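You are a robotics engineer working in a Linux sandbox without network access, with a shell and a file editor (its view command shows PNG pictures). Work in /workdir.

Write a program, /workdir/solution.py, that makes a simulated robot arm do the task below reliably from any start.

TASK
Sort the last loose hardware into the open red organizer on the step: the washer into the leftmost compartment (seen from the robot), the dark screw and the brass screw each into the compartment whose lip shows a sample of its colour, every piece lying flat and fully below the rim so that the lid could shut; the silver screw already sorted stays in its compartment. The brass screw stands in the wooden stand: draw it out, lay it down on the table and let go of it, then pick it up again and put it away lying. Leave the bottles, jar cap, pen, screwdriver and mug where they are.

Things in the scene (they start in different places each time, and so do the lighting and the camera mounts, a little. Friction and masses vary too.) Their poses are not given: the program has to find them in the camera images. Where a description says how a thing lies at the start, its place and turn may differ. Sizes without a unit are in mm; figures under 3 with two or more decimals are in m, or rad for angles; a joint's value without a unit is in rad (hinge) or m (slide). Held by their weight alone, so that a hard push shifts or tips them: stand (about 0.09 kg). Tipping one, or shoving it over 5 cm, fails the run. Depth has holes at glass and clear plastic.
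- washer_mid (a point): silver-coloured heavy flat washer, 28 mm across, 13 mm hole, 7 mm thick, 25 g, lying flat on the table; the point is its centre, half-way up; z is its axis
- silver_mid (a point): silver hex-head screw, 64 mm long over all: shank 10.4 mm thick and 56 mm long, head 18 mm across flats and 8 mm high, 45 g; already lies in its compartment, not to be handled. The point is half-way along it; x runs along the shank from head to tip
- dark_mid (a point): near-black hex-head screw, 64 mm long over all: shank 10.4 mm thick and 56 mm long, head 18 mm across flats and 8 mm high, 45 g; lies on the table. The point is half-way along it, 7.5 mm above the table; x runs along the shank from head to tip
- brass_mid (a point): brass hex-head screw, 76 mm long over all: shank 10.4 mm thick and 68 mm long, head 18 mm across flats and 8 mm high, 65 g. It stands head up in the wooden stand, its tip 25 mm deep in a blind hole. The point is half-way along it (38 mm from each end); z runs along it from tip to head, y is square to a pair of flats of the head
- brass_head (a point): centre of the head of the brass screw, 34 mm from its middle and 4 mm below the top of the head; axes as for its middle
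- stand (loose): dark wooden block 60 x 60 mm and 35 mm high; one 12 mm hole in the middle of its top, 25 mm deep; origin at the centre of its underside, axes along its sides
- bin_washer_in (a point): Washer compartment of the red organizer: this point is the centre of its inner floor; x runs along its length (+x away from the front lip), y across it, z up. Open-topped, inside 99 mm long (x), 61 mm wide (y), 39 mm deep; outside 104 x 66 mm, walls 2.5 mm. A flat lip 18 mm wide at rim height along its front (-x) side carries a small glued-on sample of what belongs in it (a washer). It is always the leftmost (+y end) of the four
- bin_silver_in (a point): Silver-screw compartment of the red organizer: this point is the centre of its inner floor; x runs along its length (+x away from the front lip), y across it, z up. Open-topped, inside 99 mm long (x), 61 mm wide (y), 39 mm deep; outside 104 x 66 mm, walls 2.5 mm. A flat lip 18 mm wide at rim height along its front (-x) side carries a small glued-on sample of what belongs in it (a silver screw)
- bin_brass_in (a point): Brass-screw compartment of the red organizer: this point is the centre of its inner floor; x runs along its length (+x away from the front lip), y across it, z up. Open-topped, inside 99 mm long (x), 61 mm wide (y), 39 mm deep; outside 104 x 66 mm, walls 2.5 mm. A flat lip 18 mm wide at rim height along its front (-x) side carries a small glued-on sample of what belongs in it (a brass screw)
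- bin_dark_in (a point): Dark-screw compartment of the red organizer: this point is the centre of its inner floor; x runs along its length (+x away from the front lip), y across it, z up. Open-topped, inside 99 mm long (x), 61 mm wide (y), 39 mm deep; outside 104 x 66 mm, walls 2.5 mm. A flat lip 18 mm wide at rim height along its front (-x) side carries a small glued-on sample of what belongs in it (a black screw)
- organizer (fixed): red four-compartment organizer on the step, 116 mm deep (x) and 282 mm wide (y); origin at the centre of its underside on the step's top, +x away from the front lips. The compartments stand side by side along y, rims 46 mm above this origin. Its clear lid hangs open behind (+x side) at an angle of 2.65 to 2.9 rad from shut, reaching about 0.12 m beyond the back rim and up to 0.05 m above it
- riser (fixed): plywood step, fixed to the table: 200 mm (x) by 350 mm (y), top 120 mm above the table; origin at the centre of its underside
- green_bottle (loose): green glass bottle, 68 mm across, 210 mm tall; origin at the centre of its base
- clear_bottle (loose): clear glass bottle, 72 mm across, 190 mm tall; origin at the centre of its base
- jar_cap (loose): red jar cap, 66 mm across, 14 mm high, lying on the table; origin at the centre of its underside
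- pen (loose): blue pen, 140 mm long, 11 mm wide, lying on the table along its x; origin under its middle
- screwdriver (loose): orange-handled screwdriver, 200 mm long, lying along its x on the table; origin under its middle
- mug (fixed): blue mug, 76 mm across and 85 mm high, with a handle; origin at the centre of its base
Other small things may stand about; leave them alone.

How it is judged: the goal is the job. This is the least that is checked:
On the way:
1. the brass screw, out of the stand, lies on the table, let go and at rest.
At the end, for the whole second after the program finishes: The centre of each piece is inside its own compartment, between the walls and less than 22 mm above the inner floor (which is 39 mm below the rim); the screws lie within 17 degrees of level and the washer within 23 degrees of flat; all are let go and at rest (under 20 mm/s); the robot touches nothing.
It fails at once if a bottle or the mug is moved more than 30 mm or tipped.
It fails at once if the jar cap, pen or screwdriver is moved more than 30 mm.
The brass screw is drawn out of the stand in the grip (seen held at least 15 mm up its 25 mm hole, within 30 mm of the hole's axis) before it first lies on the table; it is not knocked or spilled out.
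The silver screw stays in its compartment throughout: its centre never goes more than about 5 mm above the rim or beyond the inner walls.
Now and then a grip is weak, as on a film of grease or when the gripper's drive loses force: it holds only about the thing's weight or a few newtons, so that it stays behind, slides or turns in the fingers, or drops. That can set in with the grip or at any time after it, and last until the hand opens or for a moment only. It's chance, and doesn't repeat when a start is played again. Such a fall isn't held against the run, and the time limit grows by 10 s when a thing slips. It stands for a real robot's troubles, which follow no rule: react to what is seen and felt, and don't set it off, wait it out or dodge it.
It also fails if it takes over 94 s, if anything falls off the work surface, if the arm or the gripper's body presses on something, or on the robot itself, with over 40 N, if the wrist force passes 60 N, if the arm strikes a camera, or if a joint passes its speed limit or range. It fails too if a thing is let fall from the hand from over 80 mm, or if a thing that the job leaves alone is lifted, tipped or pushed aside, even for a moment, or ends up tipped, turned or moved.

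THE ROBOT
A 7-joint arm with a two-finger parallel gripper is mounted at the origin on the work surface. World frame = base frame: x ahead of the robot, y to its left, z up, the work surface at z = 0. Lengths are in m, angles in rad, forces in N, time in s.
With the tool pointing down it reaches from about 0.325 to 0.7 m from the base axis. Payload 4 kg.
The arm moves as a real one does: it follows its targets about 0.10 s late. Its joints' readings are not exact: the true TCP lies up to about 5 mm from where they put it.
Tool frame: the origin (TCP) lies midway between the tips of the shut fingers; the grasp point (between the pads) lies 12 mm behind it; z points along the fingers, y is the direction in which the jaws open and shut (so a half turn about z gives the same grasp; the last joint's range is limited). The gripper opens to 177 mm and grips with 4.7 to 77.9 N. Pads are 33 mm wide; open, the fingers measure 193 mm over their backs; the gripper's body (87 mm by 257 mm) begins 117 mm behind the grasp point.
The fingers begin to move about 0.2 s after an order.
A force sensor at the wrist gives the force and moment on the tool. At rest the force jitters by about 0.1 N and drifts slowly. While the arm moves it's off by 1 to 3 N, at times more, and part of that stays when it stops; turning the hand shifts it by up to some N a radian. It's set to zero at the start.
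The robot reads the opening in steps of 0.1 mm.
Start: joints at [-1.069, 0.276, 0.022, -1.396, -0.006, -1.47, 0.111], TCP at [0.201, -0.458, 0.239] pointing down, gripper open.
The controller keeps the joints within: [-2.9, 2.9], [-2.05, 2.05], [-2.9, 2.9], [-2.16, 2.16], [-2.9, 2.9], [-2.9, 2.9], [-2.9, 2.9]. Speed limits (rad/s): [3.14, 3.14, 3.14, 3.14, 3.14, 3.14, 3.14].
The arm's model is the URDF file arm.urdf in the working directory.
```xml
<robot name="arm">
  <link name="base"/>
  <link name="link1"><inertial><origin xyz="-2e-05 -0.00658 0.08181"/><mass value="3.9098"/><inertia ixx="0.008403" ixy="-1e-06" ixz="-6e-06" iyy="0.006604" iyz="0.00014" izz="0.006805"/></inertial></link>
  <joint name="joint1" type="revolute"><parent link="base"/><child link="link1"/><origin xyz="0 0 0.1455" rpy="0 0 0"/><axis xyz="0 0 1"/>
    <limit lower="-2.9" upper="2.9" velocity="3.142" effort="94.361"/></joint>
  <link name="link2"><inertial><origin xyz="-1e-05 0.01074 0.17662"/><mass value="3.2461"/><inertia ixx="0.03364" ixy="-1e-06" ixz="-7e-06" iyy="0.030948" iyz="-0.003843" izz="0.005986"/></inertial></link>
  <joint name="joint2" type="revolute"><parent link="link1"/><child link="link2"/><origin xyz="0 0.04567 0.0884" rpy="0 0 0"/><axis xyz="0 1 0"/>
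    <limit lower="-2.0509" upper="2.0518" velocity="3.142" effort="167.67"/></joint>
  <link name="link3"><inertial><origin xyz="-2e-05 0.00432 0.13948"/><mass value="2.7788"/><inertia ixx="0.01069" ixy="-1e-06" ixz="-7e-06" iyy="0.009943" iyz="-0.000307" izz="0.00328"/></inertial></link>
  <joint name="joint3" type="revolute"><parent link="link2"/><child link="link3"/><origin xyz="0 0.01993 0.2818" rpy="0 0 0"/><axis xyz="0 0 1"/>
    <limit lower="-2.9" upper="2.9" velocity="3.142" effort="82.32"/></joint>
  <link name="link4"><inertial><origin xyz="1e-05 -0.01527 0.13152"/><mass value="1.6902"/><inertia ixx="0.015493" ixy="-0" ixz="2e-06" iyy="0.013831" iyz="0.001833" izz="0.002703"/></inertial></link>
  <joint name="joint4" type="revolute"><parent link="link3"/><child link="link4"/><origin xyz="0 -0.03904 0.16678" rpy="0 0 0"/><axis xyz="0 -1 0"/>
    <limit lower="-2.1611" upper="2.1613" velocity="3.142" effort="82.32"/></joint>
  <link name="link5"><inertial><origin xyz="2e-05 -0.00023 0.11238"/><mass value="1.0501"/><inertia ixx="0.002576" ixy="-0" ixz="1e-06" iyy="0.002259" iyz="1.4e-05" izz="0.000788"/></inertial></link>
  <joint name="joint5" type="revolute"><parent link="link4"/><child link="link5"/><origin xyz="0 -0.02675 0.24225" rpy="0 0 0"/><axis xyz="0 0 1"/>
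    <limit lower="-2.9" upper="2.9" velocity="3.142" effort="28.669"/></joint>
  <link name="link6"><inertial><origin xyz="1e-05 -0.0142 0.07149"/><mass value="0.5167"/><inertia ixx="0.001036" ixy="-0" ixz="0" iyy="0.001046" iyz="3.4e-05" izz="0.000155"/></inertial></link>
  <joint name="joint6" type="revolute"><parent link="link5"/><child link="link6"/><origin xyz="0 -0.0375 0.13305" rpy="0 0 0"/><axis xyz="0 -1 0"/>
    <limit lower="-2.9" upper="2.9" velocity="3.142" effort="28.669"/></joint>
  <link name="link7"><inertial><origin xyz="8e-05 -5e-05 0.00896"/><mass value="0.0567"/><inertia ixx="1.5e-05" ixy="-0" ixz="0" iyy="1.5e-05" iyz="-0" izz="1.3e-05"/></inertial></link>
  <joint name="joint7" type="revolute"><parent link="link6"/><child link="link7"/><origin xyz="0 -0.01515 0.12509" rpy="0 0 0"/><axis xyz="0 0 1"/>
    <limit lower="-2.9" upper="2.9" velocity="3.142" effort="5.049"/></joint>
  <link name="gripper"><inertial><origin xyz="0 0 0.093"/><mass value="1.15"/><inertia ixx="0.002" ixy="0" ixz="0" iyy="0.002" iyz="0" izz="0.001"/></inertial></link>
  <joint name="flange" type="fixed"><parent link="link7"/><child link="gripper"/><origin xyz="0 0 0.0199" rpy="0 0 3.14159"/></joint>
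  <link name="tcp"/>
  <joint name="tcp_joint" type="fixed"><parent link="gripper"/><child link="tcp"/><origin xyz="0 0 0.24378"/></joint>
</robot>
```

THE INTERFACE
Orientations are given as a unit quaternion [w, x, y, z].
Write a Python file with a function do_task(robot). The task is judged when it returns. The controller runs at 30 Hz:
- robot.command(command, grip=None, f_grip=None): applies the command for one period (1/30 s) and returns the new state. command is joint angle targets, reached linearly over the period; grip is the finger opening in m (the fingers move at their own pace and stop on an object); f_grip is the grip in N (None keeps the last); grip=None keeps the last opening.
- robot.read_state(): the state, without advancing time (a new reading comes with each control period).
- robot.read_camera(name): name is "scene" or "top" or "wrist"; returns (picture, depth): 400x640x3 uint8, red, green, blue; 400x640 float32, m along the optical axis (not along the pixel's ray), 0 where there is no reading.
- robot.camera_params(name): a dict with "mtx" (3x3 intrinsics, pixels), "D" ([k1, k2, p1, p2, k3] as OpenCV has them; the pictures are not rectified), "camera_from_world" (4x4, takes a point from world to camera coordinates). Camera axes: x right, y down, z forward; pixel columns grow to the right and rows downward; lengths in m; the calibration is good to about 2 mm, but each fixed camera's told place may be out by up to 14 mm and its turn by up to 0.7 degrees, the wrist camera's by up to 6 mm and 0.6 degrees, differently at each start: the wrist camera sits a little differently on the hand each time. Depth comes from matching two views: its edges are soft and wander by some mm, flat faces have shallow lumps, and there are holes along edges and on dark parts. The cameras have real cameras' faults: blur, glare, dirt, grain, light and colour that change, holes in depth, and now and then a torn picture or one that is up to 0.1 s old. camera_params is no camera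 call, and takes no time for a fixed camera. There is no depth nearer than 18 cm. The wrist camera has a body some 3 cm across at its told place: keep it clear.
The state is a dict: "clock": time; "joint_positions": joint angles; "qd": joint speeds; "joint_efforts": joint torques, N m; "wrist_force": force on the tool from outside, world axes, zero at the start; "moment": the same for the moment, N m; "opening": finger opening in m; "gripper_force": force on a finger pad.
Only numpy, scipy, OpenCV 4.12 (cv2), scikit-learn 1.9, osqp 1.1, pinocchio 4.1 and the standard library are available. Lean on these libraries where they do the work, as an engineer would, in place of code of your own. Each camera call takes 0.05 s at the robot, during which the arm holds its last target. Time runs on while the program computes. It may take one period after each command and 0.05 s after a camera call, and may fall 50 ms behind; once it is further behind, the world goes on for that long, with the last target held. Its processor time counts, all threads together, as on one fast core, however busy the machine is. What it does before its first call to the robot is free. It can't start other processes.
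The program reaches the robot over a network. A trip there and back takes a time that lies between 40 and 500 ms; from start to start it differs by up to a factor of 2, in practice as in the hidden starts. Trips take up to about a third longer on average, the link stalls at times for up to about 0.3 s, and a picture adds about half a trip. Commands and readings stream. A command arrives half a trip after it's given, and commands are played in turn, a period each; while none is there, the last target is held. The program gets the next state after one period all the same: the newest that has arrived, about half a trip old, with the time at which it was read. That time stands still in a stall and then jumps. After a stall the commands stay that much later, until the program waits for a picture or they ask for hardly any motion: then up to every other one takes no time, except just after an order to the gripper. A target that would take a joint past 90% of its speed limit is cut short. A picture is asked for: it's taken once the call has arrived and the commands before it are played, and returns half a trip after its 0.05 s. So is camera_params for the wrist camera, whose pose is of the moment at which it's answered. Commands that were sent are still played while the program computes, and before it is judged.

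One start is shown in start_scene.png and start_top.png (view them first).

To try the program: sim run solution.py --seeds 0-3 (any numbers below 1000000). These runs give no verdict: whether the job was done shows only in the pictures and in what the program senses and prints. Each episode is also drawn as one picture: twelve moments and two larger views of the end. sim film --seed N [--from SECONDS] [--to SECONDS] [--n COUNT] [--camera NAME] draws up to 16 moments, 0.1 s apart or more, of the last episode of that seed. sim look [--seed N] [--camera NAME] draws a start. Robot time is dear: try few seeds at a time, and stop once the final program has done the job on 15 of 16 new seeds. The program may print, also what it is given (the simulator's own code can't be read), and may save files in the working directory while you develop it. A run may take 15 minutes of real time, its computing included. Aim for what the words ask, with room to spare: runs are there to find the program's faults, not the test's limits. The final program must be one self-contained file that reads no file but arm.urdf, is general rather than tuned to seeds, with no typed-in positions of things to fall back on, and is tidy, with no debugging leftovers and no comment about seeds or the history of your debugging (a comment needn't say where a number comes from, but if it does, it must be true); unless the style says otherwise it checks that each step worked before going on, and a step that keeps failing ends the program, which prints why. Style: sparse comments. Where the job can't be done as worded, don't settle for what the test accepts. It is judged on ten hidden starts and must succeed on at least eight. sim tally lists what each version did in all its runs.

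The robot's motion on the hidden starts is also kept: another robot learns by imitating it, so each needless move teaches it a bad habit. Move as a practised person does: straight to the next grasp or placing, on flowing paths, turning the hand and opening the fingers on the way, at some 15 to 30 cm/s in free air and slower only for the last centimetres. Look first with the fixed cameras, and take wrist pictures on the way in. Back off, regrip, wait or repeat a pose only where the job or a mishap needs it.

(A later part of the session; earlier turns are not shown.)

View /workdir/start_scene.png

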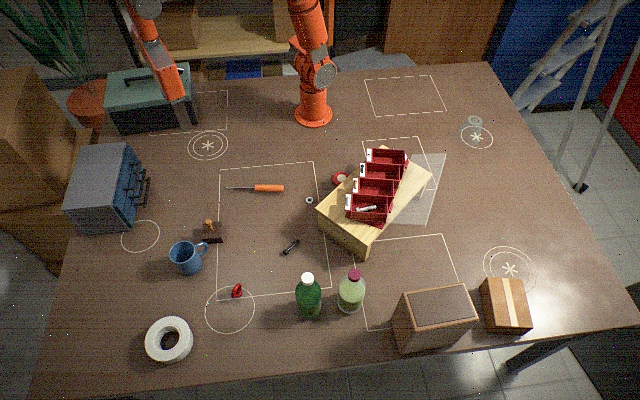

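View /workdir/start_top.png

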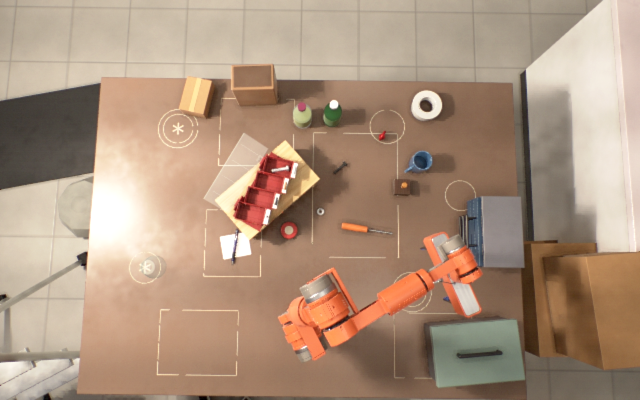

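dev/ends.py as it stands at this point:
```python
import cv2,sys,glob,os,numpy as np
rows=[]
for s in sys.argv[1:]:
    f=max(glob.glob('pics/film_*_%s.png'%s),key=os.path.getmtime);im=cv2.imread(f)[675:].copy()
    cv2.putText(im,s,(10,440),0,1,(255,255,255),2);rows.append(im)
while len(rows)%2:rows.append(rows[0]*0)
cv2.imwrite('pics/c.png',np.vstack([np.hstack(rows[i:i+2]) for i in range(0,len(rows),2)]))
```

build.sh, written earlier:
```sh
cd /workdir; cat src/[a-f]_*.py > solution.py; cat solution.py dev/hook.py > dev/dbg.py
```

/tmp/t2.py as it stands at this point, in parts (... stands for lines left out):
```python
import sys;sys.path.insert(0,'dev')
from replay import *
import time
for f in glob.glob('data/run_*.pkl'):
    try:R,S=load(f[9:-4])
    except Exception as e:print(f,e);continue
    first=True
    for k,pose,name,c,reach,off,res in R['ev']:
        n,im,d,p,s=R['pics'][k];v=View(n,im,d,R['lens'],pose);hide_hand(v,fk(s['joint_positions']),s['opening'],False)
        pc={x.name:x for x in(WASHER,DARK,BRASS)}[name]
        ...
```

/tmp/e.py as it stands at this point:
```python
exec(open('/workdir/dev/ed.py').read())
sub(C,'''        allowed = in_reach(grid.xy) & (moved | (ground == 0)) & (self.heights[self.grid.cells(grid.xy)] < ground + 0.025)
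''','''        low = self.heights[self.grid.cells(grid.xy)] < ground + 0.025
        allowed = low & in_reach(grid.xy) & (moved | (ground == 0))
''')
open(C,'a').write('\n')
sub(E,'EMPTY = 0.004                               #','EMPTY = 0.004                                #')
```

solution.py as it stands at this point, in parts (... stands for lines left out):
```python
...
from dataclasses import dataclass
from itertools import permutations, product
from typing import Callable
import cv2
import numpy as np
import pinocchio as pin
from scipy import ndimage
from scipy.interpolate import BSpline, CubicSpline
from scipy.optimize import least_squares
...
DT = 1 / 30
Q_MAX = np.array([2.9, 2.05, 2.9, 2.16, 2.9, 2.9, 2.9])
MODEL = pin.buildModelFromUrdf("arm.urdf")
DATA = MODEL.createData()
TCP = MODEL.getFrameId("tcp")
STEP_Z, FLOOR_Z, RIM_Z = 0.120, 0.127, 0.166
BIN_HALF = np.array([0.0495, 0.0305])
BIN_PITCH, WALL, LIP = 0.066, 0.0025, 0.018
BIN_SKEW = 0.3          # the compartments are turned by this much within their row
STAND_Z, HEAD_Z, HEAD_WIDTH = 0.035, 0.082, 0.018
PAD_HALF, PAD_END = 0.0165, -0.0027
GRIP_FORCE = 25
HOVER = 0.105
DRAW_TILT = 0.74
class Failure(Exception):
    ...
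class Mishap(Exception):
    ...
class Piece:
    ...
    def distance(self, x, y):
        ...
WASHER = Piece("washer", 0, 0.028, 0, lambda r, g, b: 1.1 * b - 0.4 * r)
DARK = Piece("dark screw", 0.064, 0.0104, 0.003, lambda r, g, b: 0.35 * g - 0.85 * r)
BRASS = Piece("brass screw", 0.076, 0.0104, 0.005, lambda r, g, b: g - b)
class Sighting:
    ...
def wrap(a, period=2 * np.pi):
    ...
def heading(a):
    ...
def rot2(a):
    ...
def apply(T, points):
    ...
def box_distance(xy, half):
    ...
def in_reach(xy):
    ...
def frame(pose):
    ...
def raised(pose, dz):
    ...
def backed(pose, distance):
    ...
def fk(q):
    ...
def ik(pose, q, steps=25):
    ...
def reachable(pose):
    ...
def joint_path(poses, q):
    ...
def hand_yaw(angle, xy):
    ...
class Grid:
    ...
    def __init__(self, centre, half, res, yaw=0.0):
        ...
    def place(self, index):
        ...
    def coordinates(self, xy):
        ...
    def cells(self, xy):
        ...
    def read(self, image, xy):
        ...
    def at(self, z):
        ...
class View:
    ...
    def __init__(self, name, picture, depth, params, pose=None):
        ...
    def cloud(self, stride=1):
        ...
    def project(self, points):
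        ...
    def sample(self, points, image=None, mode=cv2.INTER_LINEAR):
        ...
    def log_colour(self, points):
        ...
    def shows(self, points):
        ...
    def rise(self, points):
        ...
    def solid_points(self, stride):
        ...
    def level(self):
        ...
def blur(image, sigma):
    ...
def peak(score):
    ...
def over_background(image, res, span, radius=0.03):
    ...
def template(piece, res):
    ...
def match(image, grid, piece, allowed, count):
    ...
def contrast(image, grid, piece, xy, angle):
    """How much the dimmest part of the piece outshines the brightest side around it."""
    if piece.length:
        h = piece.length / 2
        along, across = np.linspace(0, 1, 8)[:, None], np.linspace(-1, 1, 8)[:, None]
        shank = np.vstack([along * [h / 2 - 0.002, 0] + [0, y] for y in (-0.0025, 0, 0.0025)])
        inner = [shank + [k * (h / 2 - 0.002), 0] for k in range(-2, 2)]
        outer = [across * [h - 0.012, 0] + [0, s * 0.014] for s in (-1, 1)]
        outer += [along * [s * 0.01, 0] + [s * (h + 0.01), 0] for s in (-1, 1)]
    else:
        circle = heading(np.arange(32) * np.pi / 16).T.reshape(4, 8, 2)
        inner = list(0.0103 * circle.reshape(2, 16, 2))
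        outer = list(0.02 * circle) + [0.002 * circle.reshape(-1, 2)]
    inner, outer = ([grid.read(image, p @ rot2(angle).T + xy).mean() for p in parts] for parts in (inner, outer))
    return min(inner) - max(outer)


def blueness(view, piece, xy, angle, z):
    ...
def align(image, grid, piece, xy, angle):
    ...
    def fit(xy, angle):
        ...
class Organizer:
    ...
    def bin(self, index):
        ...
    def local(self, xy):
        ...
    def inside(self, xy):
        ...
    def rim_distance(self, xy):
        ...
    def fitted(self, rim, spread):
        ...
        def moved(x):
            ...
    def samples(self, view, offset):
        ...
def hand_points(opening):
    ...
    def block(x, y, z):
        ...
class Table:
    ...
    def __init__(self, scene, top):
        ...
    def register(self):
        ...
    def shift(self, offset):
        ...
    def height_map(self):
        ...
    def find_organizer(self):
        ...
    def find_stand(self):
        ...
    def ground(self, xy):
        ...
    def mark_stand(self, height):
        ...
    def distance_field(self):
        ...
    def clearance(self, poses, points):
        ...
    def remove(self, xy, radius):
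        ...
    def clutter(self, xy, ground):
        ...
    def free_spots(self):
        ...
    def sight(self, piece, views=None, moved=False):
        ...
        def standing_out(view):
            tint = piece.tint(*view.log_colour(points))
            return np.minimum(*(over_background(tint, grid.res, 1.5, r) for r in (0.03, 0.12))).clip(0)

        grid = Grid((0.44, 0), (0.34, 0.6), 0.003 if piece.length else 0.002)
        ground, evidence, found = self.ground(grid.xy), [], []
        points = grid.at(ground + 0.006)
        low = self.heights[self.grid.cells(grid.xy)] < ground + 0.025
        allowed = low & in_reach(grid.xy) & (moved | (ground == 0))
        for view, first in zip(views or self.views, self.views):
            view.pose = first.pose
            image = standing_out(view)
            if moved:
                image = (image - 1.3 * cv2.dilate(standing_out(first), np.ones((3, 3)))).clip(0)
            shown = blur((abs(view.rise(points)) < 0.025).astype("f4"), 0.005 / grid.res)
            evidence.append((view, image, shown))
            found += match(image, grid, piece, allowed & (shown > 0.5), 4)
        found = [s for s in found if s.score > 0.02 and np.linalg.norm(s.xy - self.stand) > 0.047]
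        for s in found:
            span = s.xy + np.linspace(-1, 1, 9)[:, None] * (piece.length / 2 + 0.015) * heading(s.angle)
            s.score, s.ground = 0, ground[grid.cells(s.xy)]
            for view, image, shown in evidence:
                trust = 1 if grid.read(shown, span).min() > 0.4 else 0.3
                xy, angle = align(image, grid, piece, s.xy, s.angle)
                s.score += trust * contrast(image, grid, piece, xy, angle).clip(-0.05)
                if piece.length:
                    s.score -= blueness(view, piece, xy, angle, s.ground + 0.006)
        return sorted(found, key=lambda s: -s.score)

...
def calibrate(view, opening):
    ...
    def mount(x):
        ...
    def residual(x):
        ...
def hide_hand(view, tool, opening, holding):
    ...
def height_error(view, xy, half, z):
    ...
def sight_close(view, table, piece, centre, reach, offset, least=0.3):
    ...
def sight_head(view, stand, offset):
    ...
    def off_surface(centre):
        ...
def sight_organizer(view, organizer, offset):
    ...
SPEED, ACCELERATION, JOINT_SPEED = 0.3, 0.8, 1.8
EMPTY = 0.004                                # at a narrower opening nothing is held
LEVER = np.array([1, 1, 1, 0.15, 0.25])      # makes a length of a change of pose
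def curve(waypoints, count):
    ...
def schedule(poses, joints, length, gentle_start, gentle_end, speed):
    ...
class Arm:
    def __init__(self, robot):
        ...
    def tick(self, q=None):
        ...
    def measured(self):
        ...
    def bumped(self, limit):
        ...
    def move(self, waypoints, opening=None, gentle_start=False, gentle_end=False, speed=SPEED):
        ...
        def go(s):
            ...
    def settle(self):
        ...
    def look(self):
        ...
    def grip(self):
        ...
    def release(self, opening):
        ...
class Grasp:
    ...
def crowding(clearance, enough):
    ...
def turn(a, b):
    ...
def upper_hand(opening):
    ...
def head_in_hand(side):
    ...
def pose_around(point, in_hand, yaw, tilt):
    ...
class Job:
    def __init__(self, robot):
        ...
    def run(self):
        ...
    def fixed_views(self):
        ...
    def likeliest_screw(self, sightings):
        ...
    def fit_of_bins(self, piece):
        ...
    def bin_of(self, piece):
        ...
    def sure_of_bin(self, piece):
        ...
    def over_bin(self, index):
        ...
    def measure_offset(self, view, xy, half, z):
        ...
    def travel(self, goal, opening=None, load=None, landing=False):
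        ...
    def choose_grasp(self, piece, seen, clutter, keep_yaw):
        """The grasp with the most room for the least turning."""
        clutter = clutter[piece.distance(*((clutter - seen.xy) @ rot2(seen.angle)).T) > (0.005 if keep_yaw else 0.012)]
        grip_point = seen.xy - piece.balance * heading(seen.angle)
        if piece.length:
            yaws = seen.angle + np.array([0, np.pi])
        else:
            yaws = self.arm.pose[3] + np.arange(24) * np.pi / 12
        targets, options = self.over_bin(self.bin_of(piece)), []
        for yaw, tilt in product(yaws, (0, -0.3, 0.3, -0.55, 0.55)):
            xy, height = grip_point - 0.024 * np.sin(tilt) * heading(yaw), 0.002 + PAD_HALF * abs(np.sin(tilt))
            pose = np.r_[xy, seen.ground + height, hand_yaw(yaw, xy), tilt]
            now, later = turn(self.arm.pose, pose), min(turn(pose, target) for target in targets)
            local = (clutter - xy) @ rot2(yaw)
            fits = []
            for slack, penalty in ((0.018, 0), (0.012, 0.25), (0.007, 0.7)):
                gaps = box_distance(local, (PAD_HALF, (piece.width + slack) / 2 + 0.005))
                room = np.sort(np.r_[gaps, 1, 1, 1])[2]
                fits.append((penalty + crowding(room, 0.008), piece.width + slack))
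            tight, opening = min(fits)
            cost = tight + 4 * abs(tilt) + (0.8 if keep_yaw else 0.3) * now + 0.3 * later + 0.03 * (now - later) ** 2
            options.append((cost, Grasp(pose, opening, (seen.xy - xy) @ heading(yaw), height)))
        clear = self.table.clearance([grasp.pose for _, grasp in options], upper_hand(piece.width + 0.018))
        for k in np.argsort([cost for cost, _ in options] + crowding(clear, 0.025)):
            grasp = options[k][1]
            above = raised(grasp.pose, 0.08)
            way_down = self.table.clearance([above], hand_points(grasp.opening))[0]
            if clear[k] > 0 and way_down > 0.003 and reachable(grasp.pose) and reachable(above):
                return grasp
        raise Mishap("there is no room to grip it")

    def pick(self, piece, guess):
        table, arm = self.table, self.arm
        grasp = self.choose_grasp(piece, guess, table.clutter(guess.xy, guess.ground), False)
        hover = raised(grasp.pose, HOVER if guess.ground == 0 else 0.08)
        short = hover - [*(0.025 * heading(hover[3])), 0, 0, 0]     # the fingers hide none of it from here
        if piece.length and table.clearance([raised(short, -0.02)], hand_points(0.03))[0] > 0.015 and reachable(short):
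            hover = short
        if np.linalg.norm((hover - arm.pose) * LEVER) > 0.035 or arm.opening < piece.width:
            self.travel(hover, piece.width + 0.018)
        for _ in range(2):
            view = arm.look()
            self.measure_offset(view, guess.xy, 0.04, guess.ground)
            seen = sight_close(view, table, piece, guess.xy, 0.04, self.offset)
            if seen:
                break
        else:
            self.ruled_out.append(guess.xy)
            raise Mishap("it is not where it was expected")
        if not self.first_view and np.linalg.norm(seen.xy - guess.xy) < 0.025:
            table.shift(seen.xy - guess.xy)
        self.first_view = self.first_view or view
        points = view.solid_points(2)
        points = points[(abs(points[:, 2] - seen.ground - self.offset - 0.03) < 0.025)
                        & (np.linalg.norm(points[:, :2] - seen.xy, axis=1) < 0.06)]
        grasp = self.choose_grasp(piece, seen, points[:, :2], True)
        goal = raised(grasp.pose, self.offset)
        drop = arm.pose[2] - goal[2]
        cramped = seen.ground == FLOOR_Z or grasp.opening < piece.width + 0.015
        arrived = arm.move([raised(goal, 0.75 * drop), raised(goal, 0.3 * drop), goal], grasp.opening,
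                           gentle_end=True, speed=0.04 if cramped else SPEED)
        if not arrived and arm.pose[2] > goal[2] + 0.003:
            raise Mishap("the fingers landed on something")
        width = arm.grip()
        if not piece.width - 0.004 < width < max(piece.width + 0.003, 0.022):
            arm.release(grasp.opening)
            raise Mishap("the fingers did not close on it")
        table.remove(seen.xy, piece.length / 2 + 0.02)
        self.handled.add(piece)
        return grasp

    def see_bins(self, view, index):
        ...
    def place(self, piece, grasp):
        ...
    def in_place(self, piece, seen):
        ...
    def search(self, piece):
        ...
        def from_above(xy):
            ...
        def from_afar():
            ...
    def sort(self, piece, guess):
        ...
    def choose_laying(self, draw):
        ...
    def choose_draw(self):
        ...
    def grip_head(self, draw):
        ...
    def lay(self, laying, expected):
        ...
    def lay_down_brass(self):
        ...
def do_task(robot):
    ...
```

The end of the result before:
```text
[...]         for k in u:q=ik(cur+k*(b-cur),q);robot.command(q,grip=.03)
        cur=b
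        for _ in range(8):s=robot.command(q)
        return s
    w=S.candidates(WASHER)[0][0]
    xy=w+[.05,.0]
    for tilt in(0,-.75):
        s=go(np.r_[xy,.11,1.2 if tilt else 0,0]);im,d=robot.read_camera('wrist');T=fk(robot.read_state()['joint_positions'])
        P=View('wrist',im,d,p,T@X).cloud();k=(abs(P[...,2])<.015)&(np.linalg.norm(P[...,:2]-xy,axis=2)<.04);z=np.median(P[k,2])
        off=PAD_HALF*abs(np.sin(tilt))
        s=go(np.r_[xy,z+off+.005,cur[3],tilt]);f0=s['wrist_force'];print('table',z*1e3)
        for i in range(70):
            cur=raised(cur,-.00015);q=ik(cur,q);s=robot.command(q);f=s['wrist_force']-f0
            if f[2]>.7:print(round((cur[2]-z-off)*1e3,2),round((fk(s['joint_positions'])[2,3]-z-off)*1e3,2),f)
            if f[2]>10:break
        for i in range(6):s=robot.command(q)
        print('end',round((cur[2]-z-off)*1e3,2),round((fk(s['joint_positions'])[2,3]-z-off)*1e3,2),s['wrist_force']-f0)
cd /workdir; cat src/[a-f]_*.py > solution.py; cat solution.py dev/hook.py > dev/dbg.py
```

```bash
cd /workdir && export OMP_NUM_THREADS=1 && cat > dev/probe_hook.py <<'EOF'

def _probe(self):
    for _ in range(8):self.tick()
    z0=self.pose[2];f0=self.state['wrist_force'].copy();rows=[]
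    print('mount',self.mount[:3,3].round(4),'z',round(z0*1e3,1),'meas',round(self.measured()[2,3]*1e3,1),'f',f0.round(1))
    for i in range(50):
        self.pose=raised(self.pose,-.0002);self.tick(ik(self.pose,self.q));f=self.state['wrist_force'][2]-f0[2]
        if f>.8:
            print('gap mm',round((z0-self.measured()[2,3])*1e3,1),'cmd',round((z0-self.pose[2])*1e3,1));break
    raise Failure('probe')
Arm.grip=_probe
EOF
cat solution.py dev/probe_hook.py > dev/run_probe.py; sim run dev/run_probe.py --seeds 200-203 | grep -E "^seed.*ran|mount|gap";  sim run dev/run_probe.py --seeds 27 | grep -E "^seed.*ran|mount|gap"
```

```text
seed 200: ran (6.69 s, 0.66 s of it while the program computed)
    mount [ 0.0738 -0.0032 -0.2256] z -1.4 meas -1.3 f [-0.1  0.2 -0.6]
    gap mm 1.5 cmd 2.8
seed 201: ran (7.02 s, 0.69 s of it while the program computed)
    mount [ 0.0753 -0.0059 -0.2253] z 0.1 meas 0.2 f [ 0.1  0.2 -0.3]
    gap mm 2.2 cmd 3.2
seed 202: ran (6.81 s, 0.68 s of it while the program computed)
    mount [ 0.079  -0.0038 -0.226 ] z -2.3 meas -2.2 f [-0.3  0.1 -0.7]
    gap mm 0.1 cmd 1.2
seed 203: ran (6.64 s, 0.68 s of it while the program computed)
    mount [ 0.0763 -0.0061 -0.2296] z 0.3 meas 0.9 f [-0.3 -0.  -0.8]
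    gap mm 2.5 cmd 3.6
seed 27: ran (6.41 s, 0.64 s of it while the program computed)
    mount [ 0.0743 -0.0101 -0.2255] z -1.1 meas -1.0 f [-0.2  0.6 -0.4]
    gap mm 1.0 cmd 2.4
```

```bash
cd /workdir && export OMP_NUM_THREADS=1 && cat > dev/probe_hook.py <<'EOF'

_grip=Arm.grip
def _probe(self):
    p0=self.pose.copy()
    for dz in (0,.001,.002,.003):
        self.move([raised(p0,dz)],gentle_end=True)
        w=_grip(self);z=self.measured()[2,3];self.holding=False
        self.move([raised(p0,dz+.05)],gentle_start=True)
        for _ in range(6):self.tick()
        print('gap dz',dz,'z',round(z*1e3,1),'width',w,'after',self.state['opening'],self.state['gripper_force'])
        if self.state['opening']<.01:self.release(.046)
        self.move([raised(p0,dz)],gentle_end=True);self.release(.046)
    raise Failure('probe')
Arm.grip=_probe
EOF
cat solution.py dev/probe_hook.py > dev/run_probe.py; sim run dev/run_probe.py --seeds 203 | grep -E "^seed.*ran|mount|gap"
```

```text
seed 203: ran (18.62 s, 0.68 s of it while the program computed)
    gap dz 0 z 0.4 width 0.025863 after 0.025863 25.00002443932999
    gap dz 0.001 z 0.4 width 0.025863 after 0.025863 24.99966956899879
    gap dz 0.002 z 1.4 width 0.02553 after 0.02553 24.999881783508542
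    gap dz 0.003 z 4.5 width 0.000444 after 0.000444 0.0
```

```bash
cd /workdir && export OMP_NUM_THREADS=1 && python - <<'EOF'
import pickle,glob,numpy as np
exec(open('solution.py').read())
np.set_printoptions(precision=1,suppress=True,linewidth=220)
for f in glob.glob('data/run_*.pkl'):
    L=pickle.load(open(f,'rb'))['log'];g=np.array([x[1] for x in L]);o=np.array([x[2]['opening'] for x in L])*1e3
    st=np.where((g[1:]==0)&(g[:-1]>0))[0]
    if not len(st):continue
    i=st[0];w=o[i+22:i+50]
    print(f,'w',o[i+24].round(1),'min',w.min().round(1))
    if w.min()<20:
        print(o[i+8:i+45]);print(np.array([fk(x[2]['joint_positions'])[2,3] for x in L[i+8:i+45]])*1e3);print(np.array([x[2]['gripper_force'] for x in L[i+8:i+45]]));print(np.array([x[2]['wrist_force'][2] for x in L[i+8:i+45]]))
EOF
```

```text
data/run_51323.pkl w 26.6 min 26.6
data/run_49362.pkl w 26.1 min 26.1
data/run_45862.pkl w 26.1 min 26.1
data/run_41766.pkl w 26.6 min 26.6
data/run_62547.pkl w 26.1 min 26.1
data/run_33680.pkl w 26.5 min 26.5
data/run_80161.pkl w 26.4 min 26.4
data/run_12941.pkl w 26.6 min 26.6
data/run_62663.pkl w 26.8 min 0.4
[46.  46.  46.  45.7 42.7 39.2 32.2 26.8 26.5 26.5 26.5 26.5 26.5 26.1 26.6 26.8 26.8 26.8 26.8 26.8 26.8 26.8 26.8 26.6 25.4 11.8  7.   4.1  1.4  0.7  0.4  0.4  0.4  0.4  0.4  0.4  0.4]
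[-0.9 -0.9 -0.9 -0.9 -0.9 -0.9 -0.9 -0.9 -0.9 -0.9 -0.9 -0.9 -0.9 -0.9 -1.  -1.  -1.  -1.  -1.  -1.  -1.  -0.6  0.4  1.6  3.8  7.2  9.6 12.1 17.7 21.8 26.2 29.5 34.8 37.6 41.  44.6 46.4]
[ 0.   0.   0.   0.   0.   0.   0.  25.1 25.  25.  25.  25.  25.  25.3  5.8  2.3  1.9  1.9  1.8  1.8  1.8  1.8  1.8  1.8  0.   0.   0.   0.   0.   0.   0.   0.   0.   0.   0.   0.   0. ]
[-0.5 -0.5 -0.5 -0.3 -0.4 -0.4 -0.4 -0.3 -0.2 -0.2 -0.1 -0.1 -0.1 -0.2 -0.3 -0.3 -0.3 -0.4 -0.4 -0.4 -0.5 -1.9 -2.5 -1.7 -1.1 -1.3 -1.  -0.2 -0.9 -1.2 -0.8 -0.7 -0.4  0.5  0.  -0.1  0.1]
data/run_32616.pkl w 26.1 min 26.1
data/run_34066.pkl w 25.9 min 25.9
data/run_84429.pkl w 26.6 min 26.6
data/run_25907.pkl w 26.8 min 26.8
data/run_69693.pkl w 26.4 min 26.4
data/run_17668.pkl w 26.2 min 26.2
data/run_45960.pkl w 26.9 min 26.9
data/run_62360.pkl w 26.5 min 26.5
```

```bash
cd /workdir && md5sum solution.py; sim run solution.py --seeds 204-207 | grep -v drawn; python dev/ends.py 204 205 206 207
```

View /workdir/pics/c.png

```text
54a9103454e1e20b66ba220da89ff82e  solution.py
seed 204: ran (39.47 s, 0.97 s of it while the program computed)
  peaks (forces smoothed over 0.04 s; joint_speed as a share of its limit): {'wrist_N': 11.1, 'joint_speed': 0.43}
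  printed:
    Each piece was seen lying in its compartment.
seed 205: ran (15.42 s, 3.02 s of it while the program computed)
  peaks (forces smoothed over 0.04 s; joint_speed as a share of its limit): {'wrist_N': 4.27, 'joint_speed': 0.2}
  printed:
    The dark screw: there is no room to grip it.
    The dark screw: there is no room to grip it.
    The dark screw: there is no room to grip it.
    The dark screw: there is no room to grip it.
    The dark screw: there is no room to grip it.
    Stopped: the dark screw could not be put away.
seed 206: ran (42.78 s, 0.97 s of it while the program computed)
  peaks (forces smoothed over 0.04 s; joint_speed as a share of its limit): {'wrist_N': 5.86, 'joint_speed': 0.39}
  printed:
    The washer: it slipped out of the fingers.
    Each piece was seen lying in its compartment.
seed 207: ran (41.84 s, 0.95 s of it while the program computed)
  peaks (forces smoothed over 0.04 s; joint_speed as a share of its limit): {'wrist_N': 3.64, 'joint_speed': 0.5}
  printed:
    Each piece was seen lying in its compartment.
4 run
```

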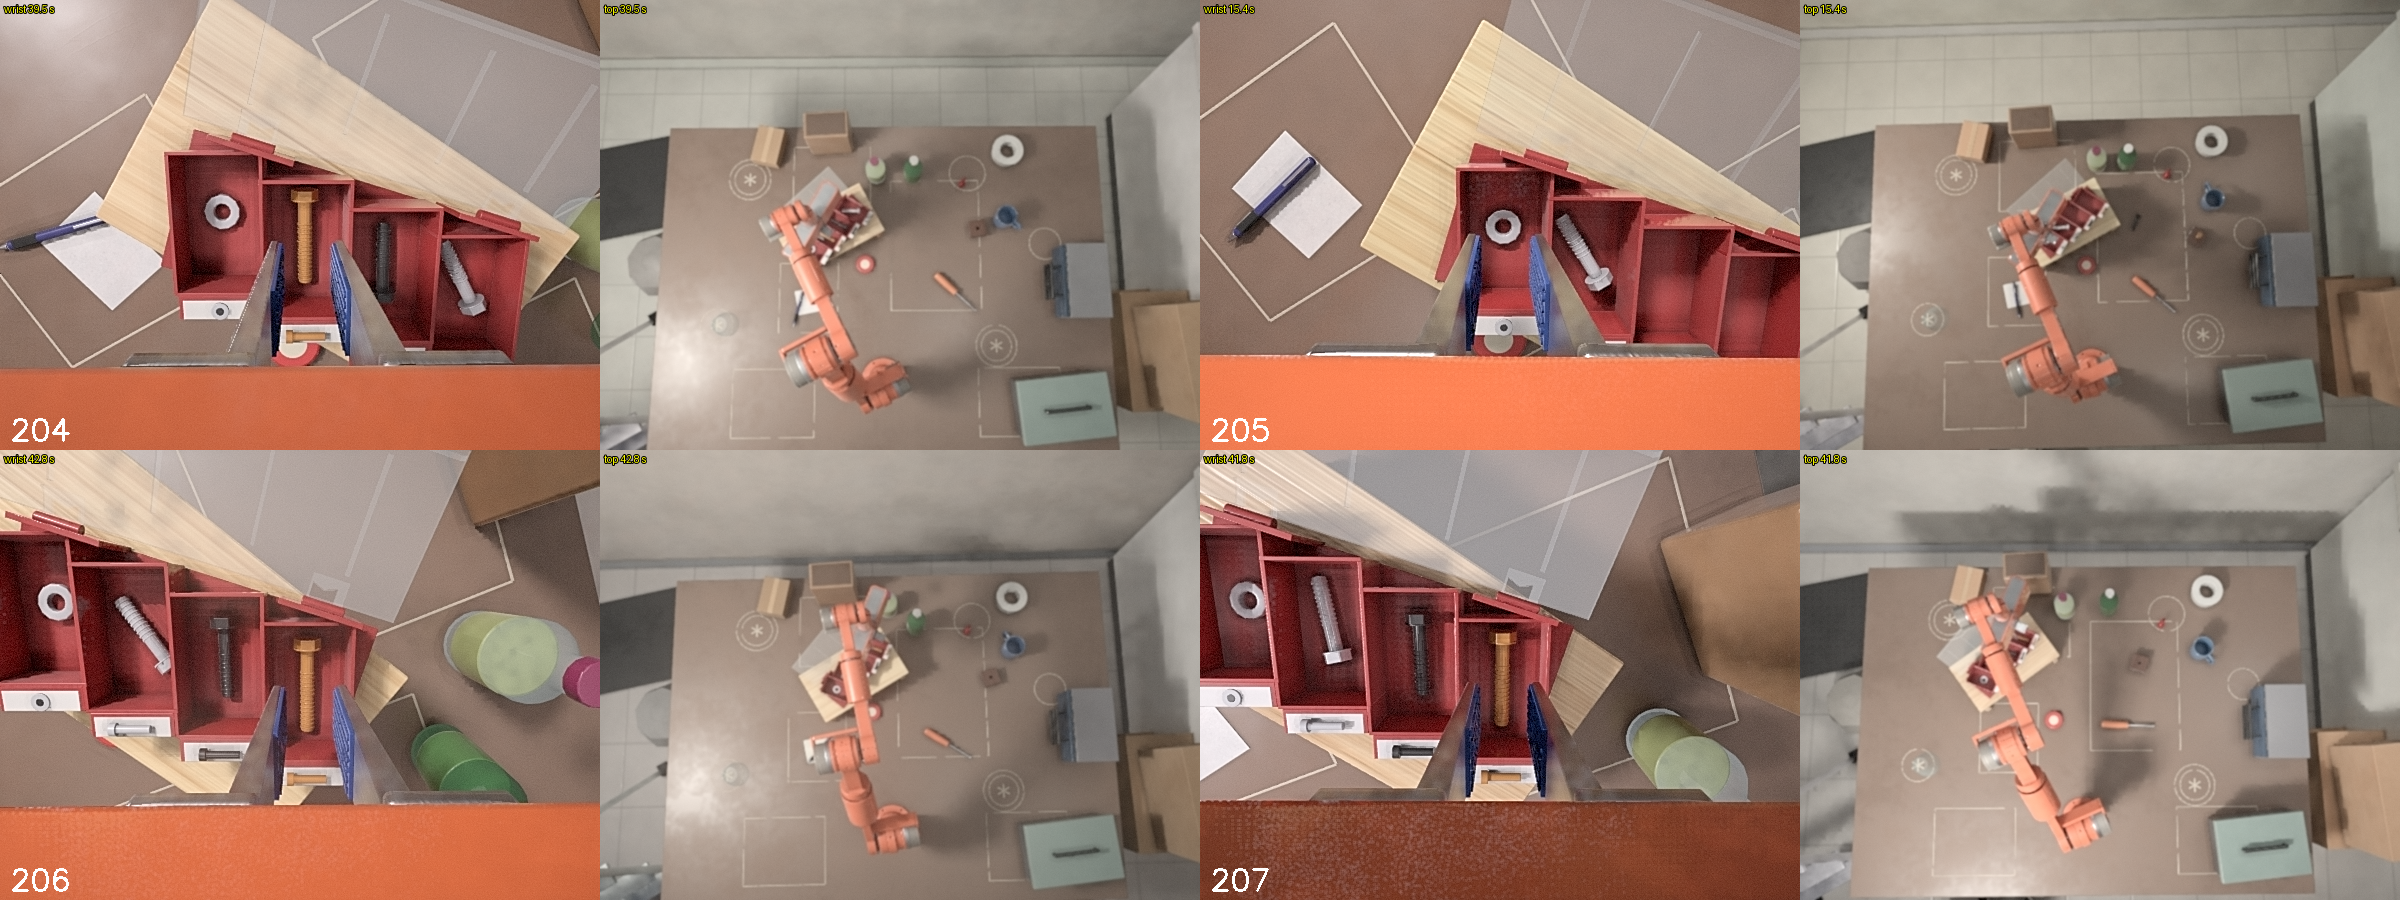

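```bash
cd /workdir && export OMP_NUM_THREADS=1; cat dev/cap.py; cat dev/dry.py; ls data | head -70 | tr '\n' ' '
```

```text
import numpy as np, pickle, time, os
def do_task(robot):
    s=robot.read_state(); print(s)
    out={'state':s}
    for n in ['top','scene','wrist']:
        im,d=robot.read_camera(n); p=robot.camera_params(n)
        out[n]=(im,d,p); print(n,robot.read_state()['clock'],p)
    k=len([f for f in os.listdir('/workdir/data') if f.startswith('cap')])
    pickle.dump(out,open('/workdir/data/cap_%d.pkl'%(int(abs(out['top'][2]['camera_from_world'][0,3])*1e6)),'wb'))
import pickle,sys,time
exec(open('solution.py').read())
np.set_printoptions(precision=3,suppress=True,linewidth=220,legacy='1.25')
class Fake:
    def __init__(s,st):s.st=dict(st);s.n=0;s.Q=[]
    def command(s,q,grip=None,f_grip=None):
        s.n+=1;s.Q.append(q);s.st=dict(s.st,joint_positions=q,opening=grip or .02);return s.st
for i in range(int(sys.argv[1]),int(sys.argv[2])):
    o=pickle.load(open('data/s%d.pkl'%i,'rb'));J=Job.__new__(Job);T=J.table=Table(View('scene',*o['scene']),View('top',*o['top']))
    a=J.arm=Arm.__new__(Arm);R=a.robot=Fake(o['state']);a.state=R.st;a.q=R.st['joint_positions'];a.opening=.177;t=fk(a.q);a.pose=np.r_[t[:3,3],np.arctan2(t[1,0],t[0,0]),0];a.forces=[np.zeros(3)];a.holding=False
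    J.offset=-.003;ev=[T.organizer.samples(v,0)[1:] for v in T.views];out=[]
    J.samples=np.zeros((4,2));J.samples[1+i%2*2,1]=J.samples[3-i%2*2,0]=1
    def carry(pc,s):
        g=J.choose_grasp(pc,s,T.clutter(s.xy,0),False);J.travel(raised(g.pose,HOVER),pc.width+.018);a.move([g.pose]);T.remove(s.xy,.05)
        out.append('%s q7 %.1f t%.1f o%.0f c%.0f'%(pc.name[0],a.q[6],g.pose[4],(g.opening-pc.width)*1e3,1e3*T.clearance([g.pose],upper_hand(.04))[0]))
        h=min(J.over_bin(J.bin_of(pc)),key=lambda p:turn(a.pose,p))+[0,0,0,0,g.pose[4]];J.travel(h);out.append('q4 %.2f'%a.q[3]);a.move([raised(h,-.082)])
    try:
        carry(WASHER,T.sight(WASHER)[0]);carry(DARK,T.sight(DARK)[0])
        t0=time.time();d,e,l=J.choose_draw();t0=time.time()-t0;J.travel(backed(d,.085),.036);a.move([d]);T.mark_stand(STAND_Z);a.holding=True
        sd=np.sign(d[4]);load=head_in_hand(sd)+np.array([[.024],[.048],[.072]])*[sd*np.sin(DRAW_TILT),0,np.cos(DRAW_TILT)]
        J.travel(l,load=load,landing=True);a.holding=False
        out.append('draw %+d y%.1f c%.0f lay y%.1f d%.2f c%.0f'%(sd,d[3],1e3*T.clearance([d],upper_hand(.04))[0],l[3],np.linalg.norm(e.xy-T.stand),1e3*T.clearance([l],hand_points(.04))[0]));carry(BRASS,e)
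    except (Mishap,Failure) as m:out.append('FAIL %s'%m)
    Q=np.array(R.Q);print(i,'%.0fs'%(R.n/30),'qd %.1f'%(abs(np.diff(Q,axis=0)).max()*30),*out,sep=' | ')
    if len(sys.argv)>3:print('      ',ev[0].T.round(1).tolist(),ev[1].T.round(1).tolist())
col_17668.pkl col_32762.pkl col_51323.pkl run_12941.pkl run_17668.pkl run_25907.pkl run_32616.pkl run_33680.pkl run_34066.pkl run_41766.pkl run_45862.pkl run_45960.pkl run_49362.pkl run_51323.pkl run_62360.pkl run_62547.pkl run_62663.pkl run_69693.pkl run_80161.pkl run_84429.pkl s0.pkl s1.pkl s10.pkl s11.pkl s12.pkl s13.pkl s14.pkl s15.pkl s16.pkl s17.pkl s18.pkl s19.pkl s2.pkl s20.pkl s21.pkl s22.pkl s23.pkl s24.pkl s25.pkl s26.pkl s27.pkl s28.pkl s29.pkl s3.pkl s30.pkl s31.pkl s32.pkl s33.pkl s34.pkl s35.pkl s36.pkl s37.pkl s38.pkl s39.pkl s4.pkl s5.pkl s6.pkl s7.pkl s8.pkl s9.pkl
```

```bash
cd /workdir && export OMP_NUM_THREADS=1; sed -i 's/^    s=robot.read_state(); print(s)/    s=robot.read_state()/; s/; print(n,robot.read_state.*$//' dev/cap.py; sim run dev/cap.py --seeds 205 | head -2; mv data/cap_*.pkl data/s40.pkl; python - <<'EOF'
import pickle
exec(open('solution.py').read())
np.set_printoptions(precision=3,suppress=True,linewidth=220,legacy='1.25')
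for i in range(41):
    o=pickle.load(open('data/s%d.pkl'%i,'rb'));T=Table(View('scene',*o['scene']),View('top',*o['top']))
    s=T.sight(DARK)[0];w=T.sight(WASHER)[0];O=T.organizer
    c=[T.clearance([np.r_[s.xy,.002+PAD_HALF*abs(np.sin(t)),s.angle+k*np.pi,t]],upper_hand(.028))[0]*1e3 for k in (0,1) for t in (0,-.3,.3,-.55,.55)]
    print(i,s.xy,(s.xy-O.centre)@rot2(O.row),'ang %.2f'%wrap(s.angle-O.row,np.pi),np.round(c),w.xy,T.stand)
    if i==40:
        im=cv2.applyColorMap((T.heights/.22*255).clip(0,255).astype('u1'),cv2.COLORMAP_JET);im=cv2.resize(im,None,fx=5,fy=5,interpolation=0)
        P=apply(frame(np.r_[s.xy,.002,s.angle,0]),upper_hand(.028))
        for p in P[P[:,2]<.2]:cv2.circle(im,tuple(((T.grid.coordinates(p[:2])+.5)*5).astype(int)[::-1].tolist()),2,(255,255,255),-1)
        cv2.imwrite('pics/c.png',im[::-1,::-1][100:800,200:1100])
EOF
```

View /workdir/pics/c.png

```text
seed 205: ran (1.71 s)
  peaks (forces smoothed over 0.04 s; joint_speed as a share of its limit): {'wrist_N': 0.63, 'joint_speed': 0.0}
0 [ 0.573 -0.222] [-0.405 -0.344] ang 1.06 [40. 40. 36. 40. 40. 40. 36. 40. 40. 40.] [ 0.499 -0.02 ] [ 0.465 -0.26 ]
1 [ 0.426 -0.173] [-0.417 -0.117] ang 0.70 [38. 34. 40. 31. 18. 38. 40. 34. 18. 31.] [ 0.516 -0.135] [ 0.54 -0.3 ]
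2 [ 0.379 -0.322] [-0.361 -0.236] ang -1.49 [40. 40. 40. 40. 40. 40. 40. 40. 40. 40.] [ 0.464 -0.139] [ 0.54 -0.43]
3 [ 0.385 -0.235] [-0.443 -0.242] ang 0.01 [40. 25. 40. 15. 40. 40. 40. 25. 40. 15.] [ 0.484 -0.2  ] [ 0.535 -0.295]
4 [ 0.47  -0.196] [-0.402 -0.239] ang 0.02 [40. 30. 40. 32. 40. 40. 40. 30. 40. 32.] [ 0.499 -0.079] [ 0.59 -0.24]
5 [ 0.428 -0.226] [-0.424 -0.2  ] ang 0.10 [40. 38. 38. 37. 40. 40. 38. 38. 40. 37.] [ 0.46  -0.074] [ 0.575 -0.305]
6 [ 0.579 -0.273] [-0.249 -0.298] ang 0.02 [40. 40. 28. 26. 11. 40. 28. 40. 11. 26.] [ 0.434 -0.18 ] [ 0.525 -0.415]
7 [ 0.606 -0.122] [-0.276 -0.235] ang 1.27 [40. 38. 40.  4. 38. 40. 40. 38. 38.  4.] [ 0.487 -0.076] [ 0.575 -0.335]
8 [ 0.432 -0.074] [-0.294 -0.116] ang -1.29 [15. 32.  2. 40.  2. 15.  2. 32.  2. 40.] [ 0.508 -0.25 ] [ 0.56  -0.345]
9 [ 0.527 -0.135] [-0.341 -0.242] ang -0.46 [39. 38. 40. 38. 32. 39. 40. 38. 40. 38.] [ 0.414 -0.102] [ 0.555 -0.215]
10 [ 0.57  -0.145] [-0.255 -0.248] ang -0.58 [36. 36. 25. 22. 16. 36. 25. 36. 16.  2.] [ 0.518 -0.092] [ 0.525 -0.26 ]
11 [ 0.452 -0.053] [-0.192 -0.135] ang 0.01 [13. 40.  0. 40.  0. 13.  0. 40.  0. 40.] [ 0.564 -0.113] [ 0.58  -0.375]
12 [ 0.576 -0.273] [-0.307 -0.275] ang -1.48 [31. 40. 22. 40. 17. 31. 22. 40. 17. 40.] [ 0.427 -0.104] [ 0.59  -0.355]
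13 [ 0.46  -0.001] [-0.314 -0.206] ang -0.80 [40. 28. 40. 19. 40. 40. 40. 28. 40. 19.] [ 0.456 -0.092] [ 0.53 -0.16]
14 [ 0.459 -0.211] [-0.413 -0.114] ang -0.46 [40. 35. 40. 35. 31. 40. 40. 35. 31. 35.] [ 0.484 -0.023] [ 0.55 -0.29]
15 [ 0.51  -0.171] [-0.326 -0.263] ang 1.21 [40. 40. 40. 40. 13. 40. 40. 40. 13. 40.] [ 0.599 -0.225] [ 0.545 -0.295]
16 [ 0.534 -0.047] [-0.179 -0.269] ang -1.06 [10. 24.  0.  0.  0. 10.  0. 23.  0.  0.] [ 0.506 -0.1  ] [ 0.495 -0.28 ]
17 [ 0.396 -0.223] [-0.415 -0.157] ang -1.53 [40. 37. 40. 37. 40. 40. 40. 37. 40. 37.] [ 0.46  -0.022] [ 0.57  -0.315]
18 [ 0.414 -0.111] [-0.298 -0.116] ang 1.23 [21. 40. 12. 40.  8. 21. 12. 40.  8. 40.] [ 0.458 -0.054] [ 0.53  -0.345]
19 [ 0.501 -0.068] [-0.291 -0.273] ang -0.04 [40. 29. 26.  5.  0. 40. 26. 29.  0.  5.] [ 0.62  -0.099] [ 0.465 -0.185]
20 [ 0.534 -0.084] [-0.359 -0.212] ang -1.22 [40. 40. 40.  0. 40. 40. 40. 15. 40.  0.] [ 0.459 -0.011] [ 0.52  -0.215]
21 [ 0.462 -0.037] [-0.277 -0.129] ang 0.71 [40. 37. 28. 37.  0. 40. 28. 37.  0. 37.] [ 0.555 -0.104] [ 0.505 -0.285]
22 [ 0.644 -0.254] [-0.287 -0.297] ang 0.37 [40. 29. 40.  5.  2. 40. 40. 29.  2.  5.] [ 0.51  -0.192] [ 0.53 -0.35]
23 [ 0.456 -0.123] [-0.325  0.003] ang 1.46 [40. 38. 40. 39. 40. 40. 40. 38. 40. 39.] [ 0.375 -0.196] [ 0.595 -0.315]
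24 [ 0.547 -0.206] [-0.31  -0.281] ang 0.27 [40. 32. 40.  5. 23. 40. 40. 32. 23.  5.] [ 0.491 -0.013] [ 0.54 -0.33]
25 [ 0.554 -0.113] [-0.202 -0.161] ang -0.54 [10. 17.  0. 32.  0. 10.  0. 17.  0. 32.] [ 0.46  -0.212] [ 0.53  -0.355]
26 [ 0.469 -0.196] [-0.32  -0.184] ang -0.39 [40. 40. 40. 40.  8. 40. 40. 40.  8. 40.] [ 0.507 -0.134] [ 0.55 -0.38]
27 [ 0.628 -0.234] [-0.305 -0.354] ang 0.70 [40. 22. 25. 18. 15. 40. 25. 22. 15. 18.] [ 0.549 -0.141] [ 0.525 -0.31 ]
28 [ 0.507 -0.143] [-0.354 -0.257] ang 0.12 [35. 37. 28. 32. 25. 35. 28. 37. 25. 32.] [ 0.429 -0.173] [ 0.55 -0.22]
29 [ 0.495 -0.175] [-0.339 -0.168] ang 1.20 [40. 40. 25. 40.  5. 40. 25. 40.  5. 40.] [0.458 0.004] [ 0.51  -0.285]
30 [ 0.487 -0.102] [-0.327 -0.129] ang -0.05 [40. 40. 40. 40. 15. 40. 40. 40. 36. 40.] [ 0.421 -0.256] [ 0.625 -0.31 ]
31 [ 0.498 -0.158] [-0.349 -0.115] ang -0.12 [40. 40. 40. 40. 33. 40. 40. 40. 40. 40.] [ 0.491 -0.268] [ 0.575 -0.36 ]
32 [ 0.47  -0.168] [-0.453 -0.181] ang -1.14 [40. 40. 26. 40.  5. 40. 26. 40.  5. 40.] [ 0.531 -0.119] [ 0.565 -0.2  ]
33 [ 0.442 -0.266] [-0.434 -0.109] ang -1.43 [40. 35. 40. 16. 40. 40. 40. 35. 40. 16.] [ 0.471 -0.19 ] [ 0.57  -0.305]
34 [ 0.536 -0.081] [-0.293 -0.239] ang 0.56 [40. 40. 40. 20. 15. 40. 40. 40. 40. 20.] [ 0.42 -0.11] [ 0.51  -0.215]
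35 [ 0.517 -0.037] [-0.286 -0.123] ang 0.65 [40. 35. 12. 35.  0. 40. 12. 35.  0. 35.] [ 0.589 -0.143] [ 0.59 -0.24]
36 [ 0.458 -0.316] [-0.417 -0.21 ] ang -0.97 [36. 40. 25. 40. 15. 36. 25. 40. 15. 40.] [ 0.458 -0.151] [ 0.53  -0.375]
37 [ 0.534 -0.138] [-0.258 -0.169] ang 1.09 [31. 40.  0. 40.  0. 31.  0. 40.  0. 40.] [ 0.52  -0.208] [ 0.515 -0.335]
38 [ 0.598 -0.202] [-0.294 -0.341] ang -0.67 [40. 25. 15. 13.  0. 40. 40. 25.  0. 13.] [ 0.476 -0.166] [ 0.53 -0.3 ]
39 [ 0.549 -0.094] [-0.351 -0.181] ang 1.13 [40. 40. 25. 38. 10. 40. 25. 40. 10. 38.] [ 0.422 -0.166] [ 0.525 -0.215]
40 [ 0.554 -0.18 ] [-0.157 -0.197] ang -1.14 [ 0.  0.  0. 13.  0.  0.  0.  0.  0. 13.] [ 0.355 -0.324] [ 0.49  -0.415]
```

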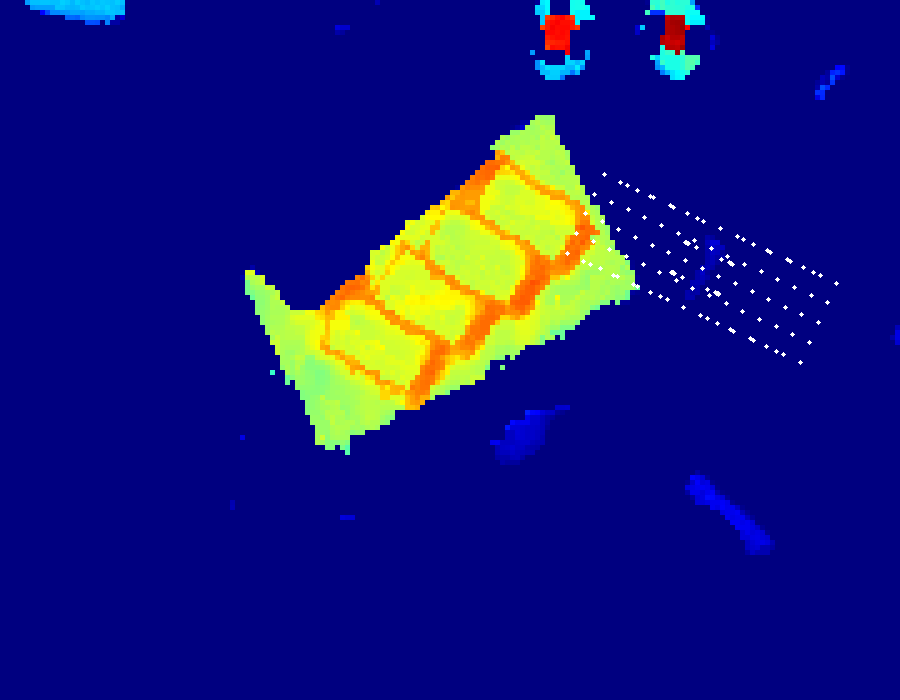

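```bash
cd /workdir && export OMP_NUM_THREADS=1; python dev/dry.py 40 41; python - <<'EOF'
import pickle
exec(open('solution.py').read())
np.set_printoptions(precision=3,suppress=True,linewidth=220,legacy='1.25')
o=pickle.load(open('data/s40.pkl','rb'));T=Table(View('scene',*o['scene']),View('top',*o['top']))
s=T.sight(DARK)[0];gp=s.xy-.003*heading(s.angle)
for k in (0,1):
  for t in (-.7,-.55,-.45,.45,.55,.7):
    y=s.angle+k*np.pi;xy=gp-.024*np.sin(t)*heading(y);p=np.r_[xy,.002+PAD_HALF*abs(np.sin(t)),hand_yaw(y,xy),t]
    print(p,T.clearance([p],upper_hand(.028)),T.clearance([raised(p,.08)],hand_points(.028)),reachable(p),reachable(raised(p,.08)),ik(p,np.array([-.3,.5,.02,-1.5,0,-1.2,-.3-p[3]])))
EOF
```

```text
40 | 6s | qd 0.7 | w q7 -0.2 t0.0 o18 c40 | q4 -1.45 | FAIL there is no room to grip it
[ 0.543 -0.174  0.013  2.705 -0.7  ] [0.004] [0.025] False False None
[ 0.546 -0.176  0.011  2.705 -0.55 ] [0.011] [0.033] False False None
[ 0.547 -0.176  0.009  2.705 -0.45 ] [0.002] [0.038] False False None
[ 0.566 -0.185  0.009  2.705  0.45 ] [0.] [0.017] False True None
[ 0.568 -0.186  0.011  2.705  0.55 ] [0.] [0.009] False False None
[ 0.571 -0.187  0.013  2.705  0.7  ] [0.] [0.007] False False None
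[ 0.571 -0.187  0.013 -0.437 -0.7  ] [0.] [0.007] False False None
[ 0.568 -0.186  0.011 -0.437 -0.55 ] [0.] [0.009] False False None
[ 0.566 -0.185  0.009 -0.437 -0.45 ] [0.] [0.017] False True None
[ 0.547 -0.176  0.009 -0.437  0.45 ] [0.002] [0.038] True True [-0.277  1.016  0.02  -0.841  0.059 -1.728  0.17 ]
[ 0.546 -0.176  0.011 -0.437  0.55 ] [0.011] [0.033] False False [-0.282  1.132  0.02  -0.645  0.074 -1.908  0.173]
[ 0.543 -0.174  0.013 -0.437  0.7  ] [0.004] [0.025] False False None
```

```bash
cd /workdir && export OMP_NUM_THREADS=1; cp solution.py /tmp/old.py; cat > /tmp/e.py <<'EOF'
exec(open('/workdir/dev/ed.py').read())
sub(F,'''        if piece.length:
            yaws = seen.angle + np.array([0, np.pi])
        else:
            yaws = self.arm.pose[3] + np.arange(24) * np.pi / 12
''','''        if piece.length:        # a screw gripped askew is squared up by the closing pads
            ways = [(seen.angle + end + skew, abs(skew)) for end in (0, np.pi) for skew in (0, -0.3, 0.3, -0.6, 0.6)]
        else:
            ways = [(self.arm.pose[3] + k * np.pi / 12, 0) for k in range(24)]
''')
sub(F,'for yaw, tilt in product(yaws, (0,','for (yaw, skew), tilt in product(ways, (0,')
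sub(F,'''            local = (clutter - xy) @ rot2(yaw)
            fits = []
''','''            local, span, fits = (clutter - xy) @ rot2(yaw), piece.width + 0.045 * skew, []
''')
sub(F,'(PAD_HALF, (piece.width + slack) / 2 + 0.005)','(PAD_HALF, (span + slack) / 2 + 0.005)')
sub(F,'crowding(room, 0.008), piece.width + slack))','crowding(room, 0.008), span + slack))')
sub(F,'''            cost = tight + 4 * abs(tilt) + (0.8 if keep_yaw else 0.3) * now + 0.3 * later + 0.03 * (now - later) ** 2
            options.append((cost, Grasp(''','''            turning = (0.8 if keep_yaw else 0.3) * now + 0.3 * later + 0.03 * (now - later) ** 2
            options.append((tight + 4 * abs(tilt) + 3 * skew + turning,
                            Grasp(''')
sub(F,'self.travel(hover, piece.width + 0.018)\n        for _','self.travel(hover, max(grasp.opening, piece.width + 0.018))\n        for _')
EOF
python /tmp/e.py; sh dev/build.sh; python dev/dry.py 0 41 | cut -c1-110 | awk -F'|' '{print $1,$4,$6}' | grep -v "t0.0 o18.*t0.0 o18"
cat > dev/mc.py <<'EOF'
import pickle,sys,collections
exec(open(sys.argv[1]).read())
np.set_printoptions(precision=3,suppress=True,linewidth=220,legacy='1.25')
rng=np.random.default_rng(0);C=collections.Counter()
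for i in range(41):
    o=pickle.load(open('data/s%d.pkl'%i,'rb'));J=Job.__new__(Job);T=J.table=Table(View('scene',*o['scene']),View('top',*o['top']))
    J.samples=np.zeros((4,2));J.arm=Arm.__new__(Arm);J.arm.pose=J.over_bin(0)[0]
    tall=T.grid.xy[T.heights>.1];low=T.grid.xy[T.heights>.02]
    for k in range(40):
        xy=rng.uniform([.38,-.32],[.64,0]);a=rng.uniform(0,6.28)
        if np.linalg.norm(tall-xy,axis=1).min()<.065 or np.linalg.norm(low-xy,axis=1).min()<.06 or np.hypot(*xy)>.7:continue
        try:
            g=J.choose_grasp(DARK,Sighting(1,xy,a),np.zeros((0,2)),False);c=T.clearance([g.pose],upper_hand(.03))[0]
            C[round(abs(wrap(g.pose[3]-a,np.pi)),1),abs(g.pose[4]),'tight' if c<.006 else '']+=1
        except Mishap:C['none',0,'']+=1;print(i,(xy-T.organizer.centre)@rot2(T.organizer.row),'%.2f'%wrap(a-T.organizer.row,np.pi))
print(C)
EOF
python dev/mc.py /tmp/old.py | tail -1;python dev/mc.py solution.py
```

```text
11   w q7 -1.2 t-0.3 o18 c20   d q7 -0.7 t0.0 o18 c16 
40   w q7 -0.2 t0.0 o18 c40   d q7 0.8 t0.0 o45 c18 
Counter({(0.0, 0.0, ''): 943, (0.0, 0.3, ''): 77, (0.0, 0.0, 'tight'): 14, ('none', 0, ''): 12, (0.0, 0.55, ''): 9, (0.0, 0.55, 'tight'): 4, (0.0, 0.3, 'tight'): 2})
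Counter({(0.0, 0.0, ''): 943, (0.0, 0.3, ''): 57, (0.3, 0.0, ''): 28, (0.6, 0.0, ''): 13, (0.0, 0.0, 'tight'): 9, (0.3, 0.3, ''): 7, (0.6, 0.3, ''): 2, (0.3, 0.0, 'tight'): 1, (0.0, 0.55, ''): 1})
```

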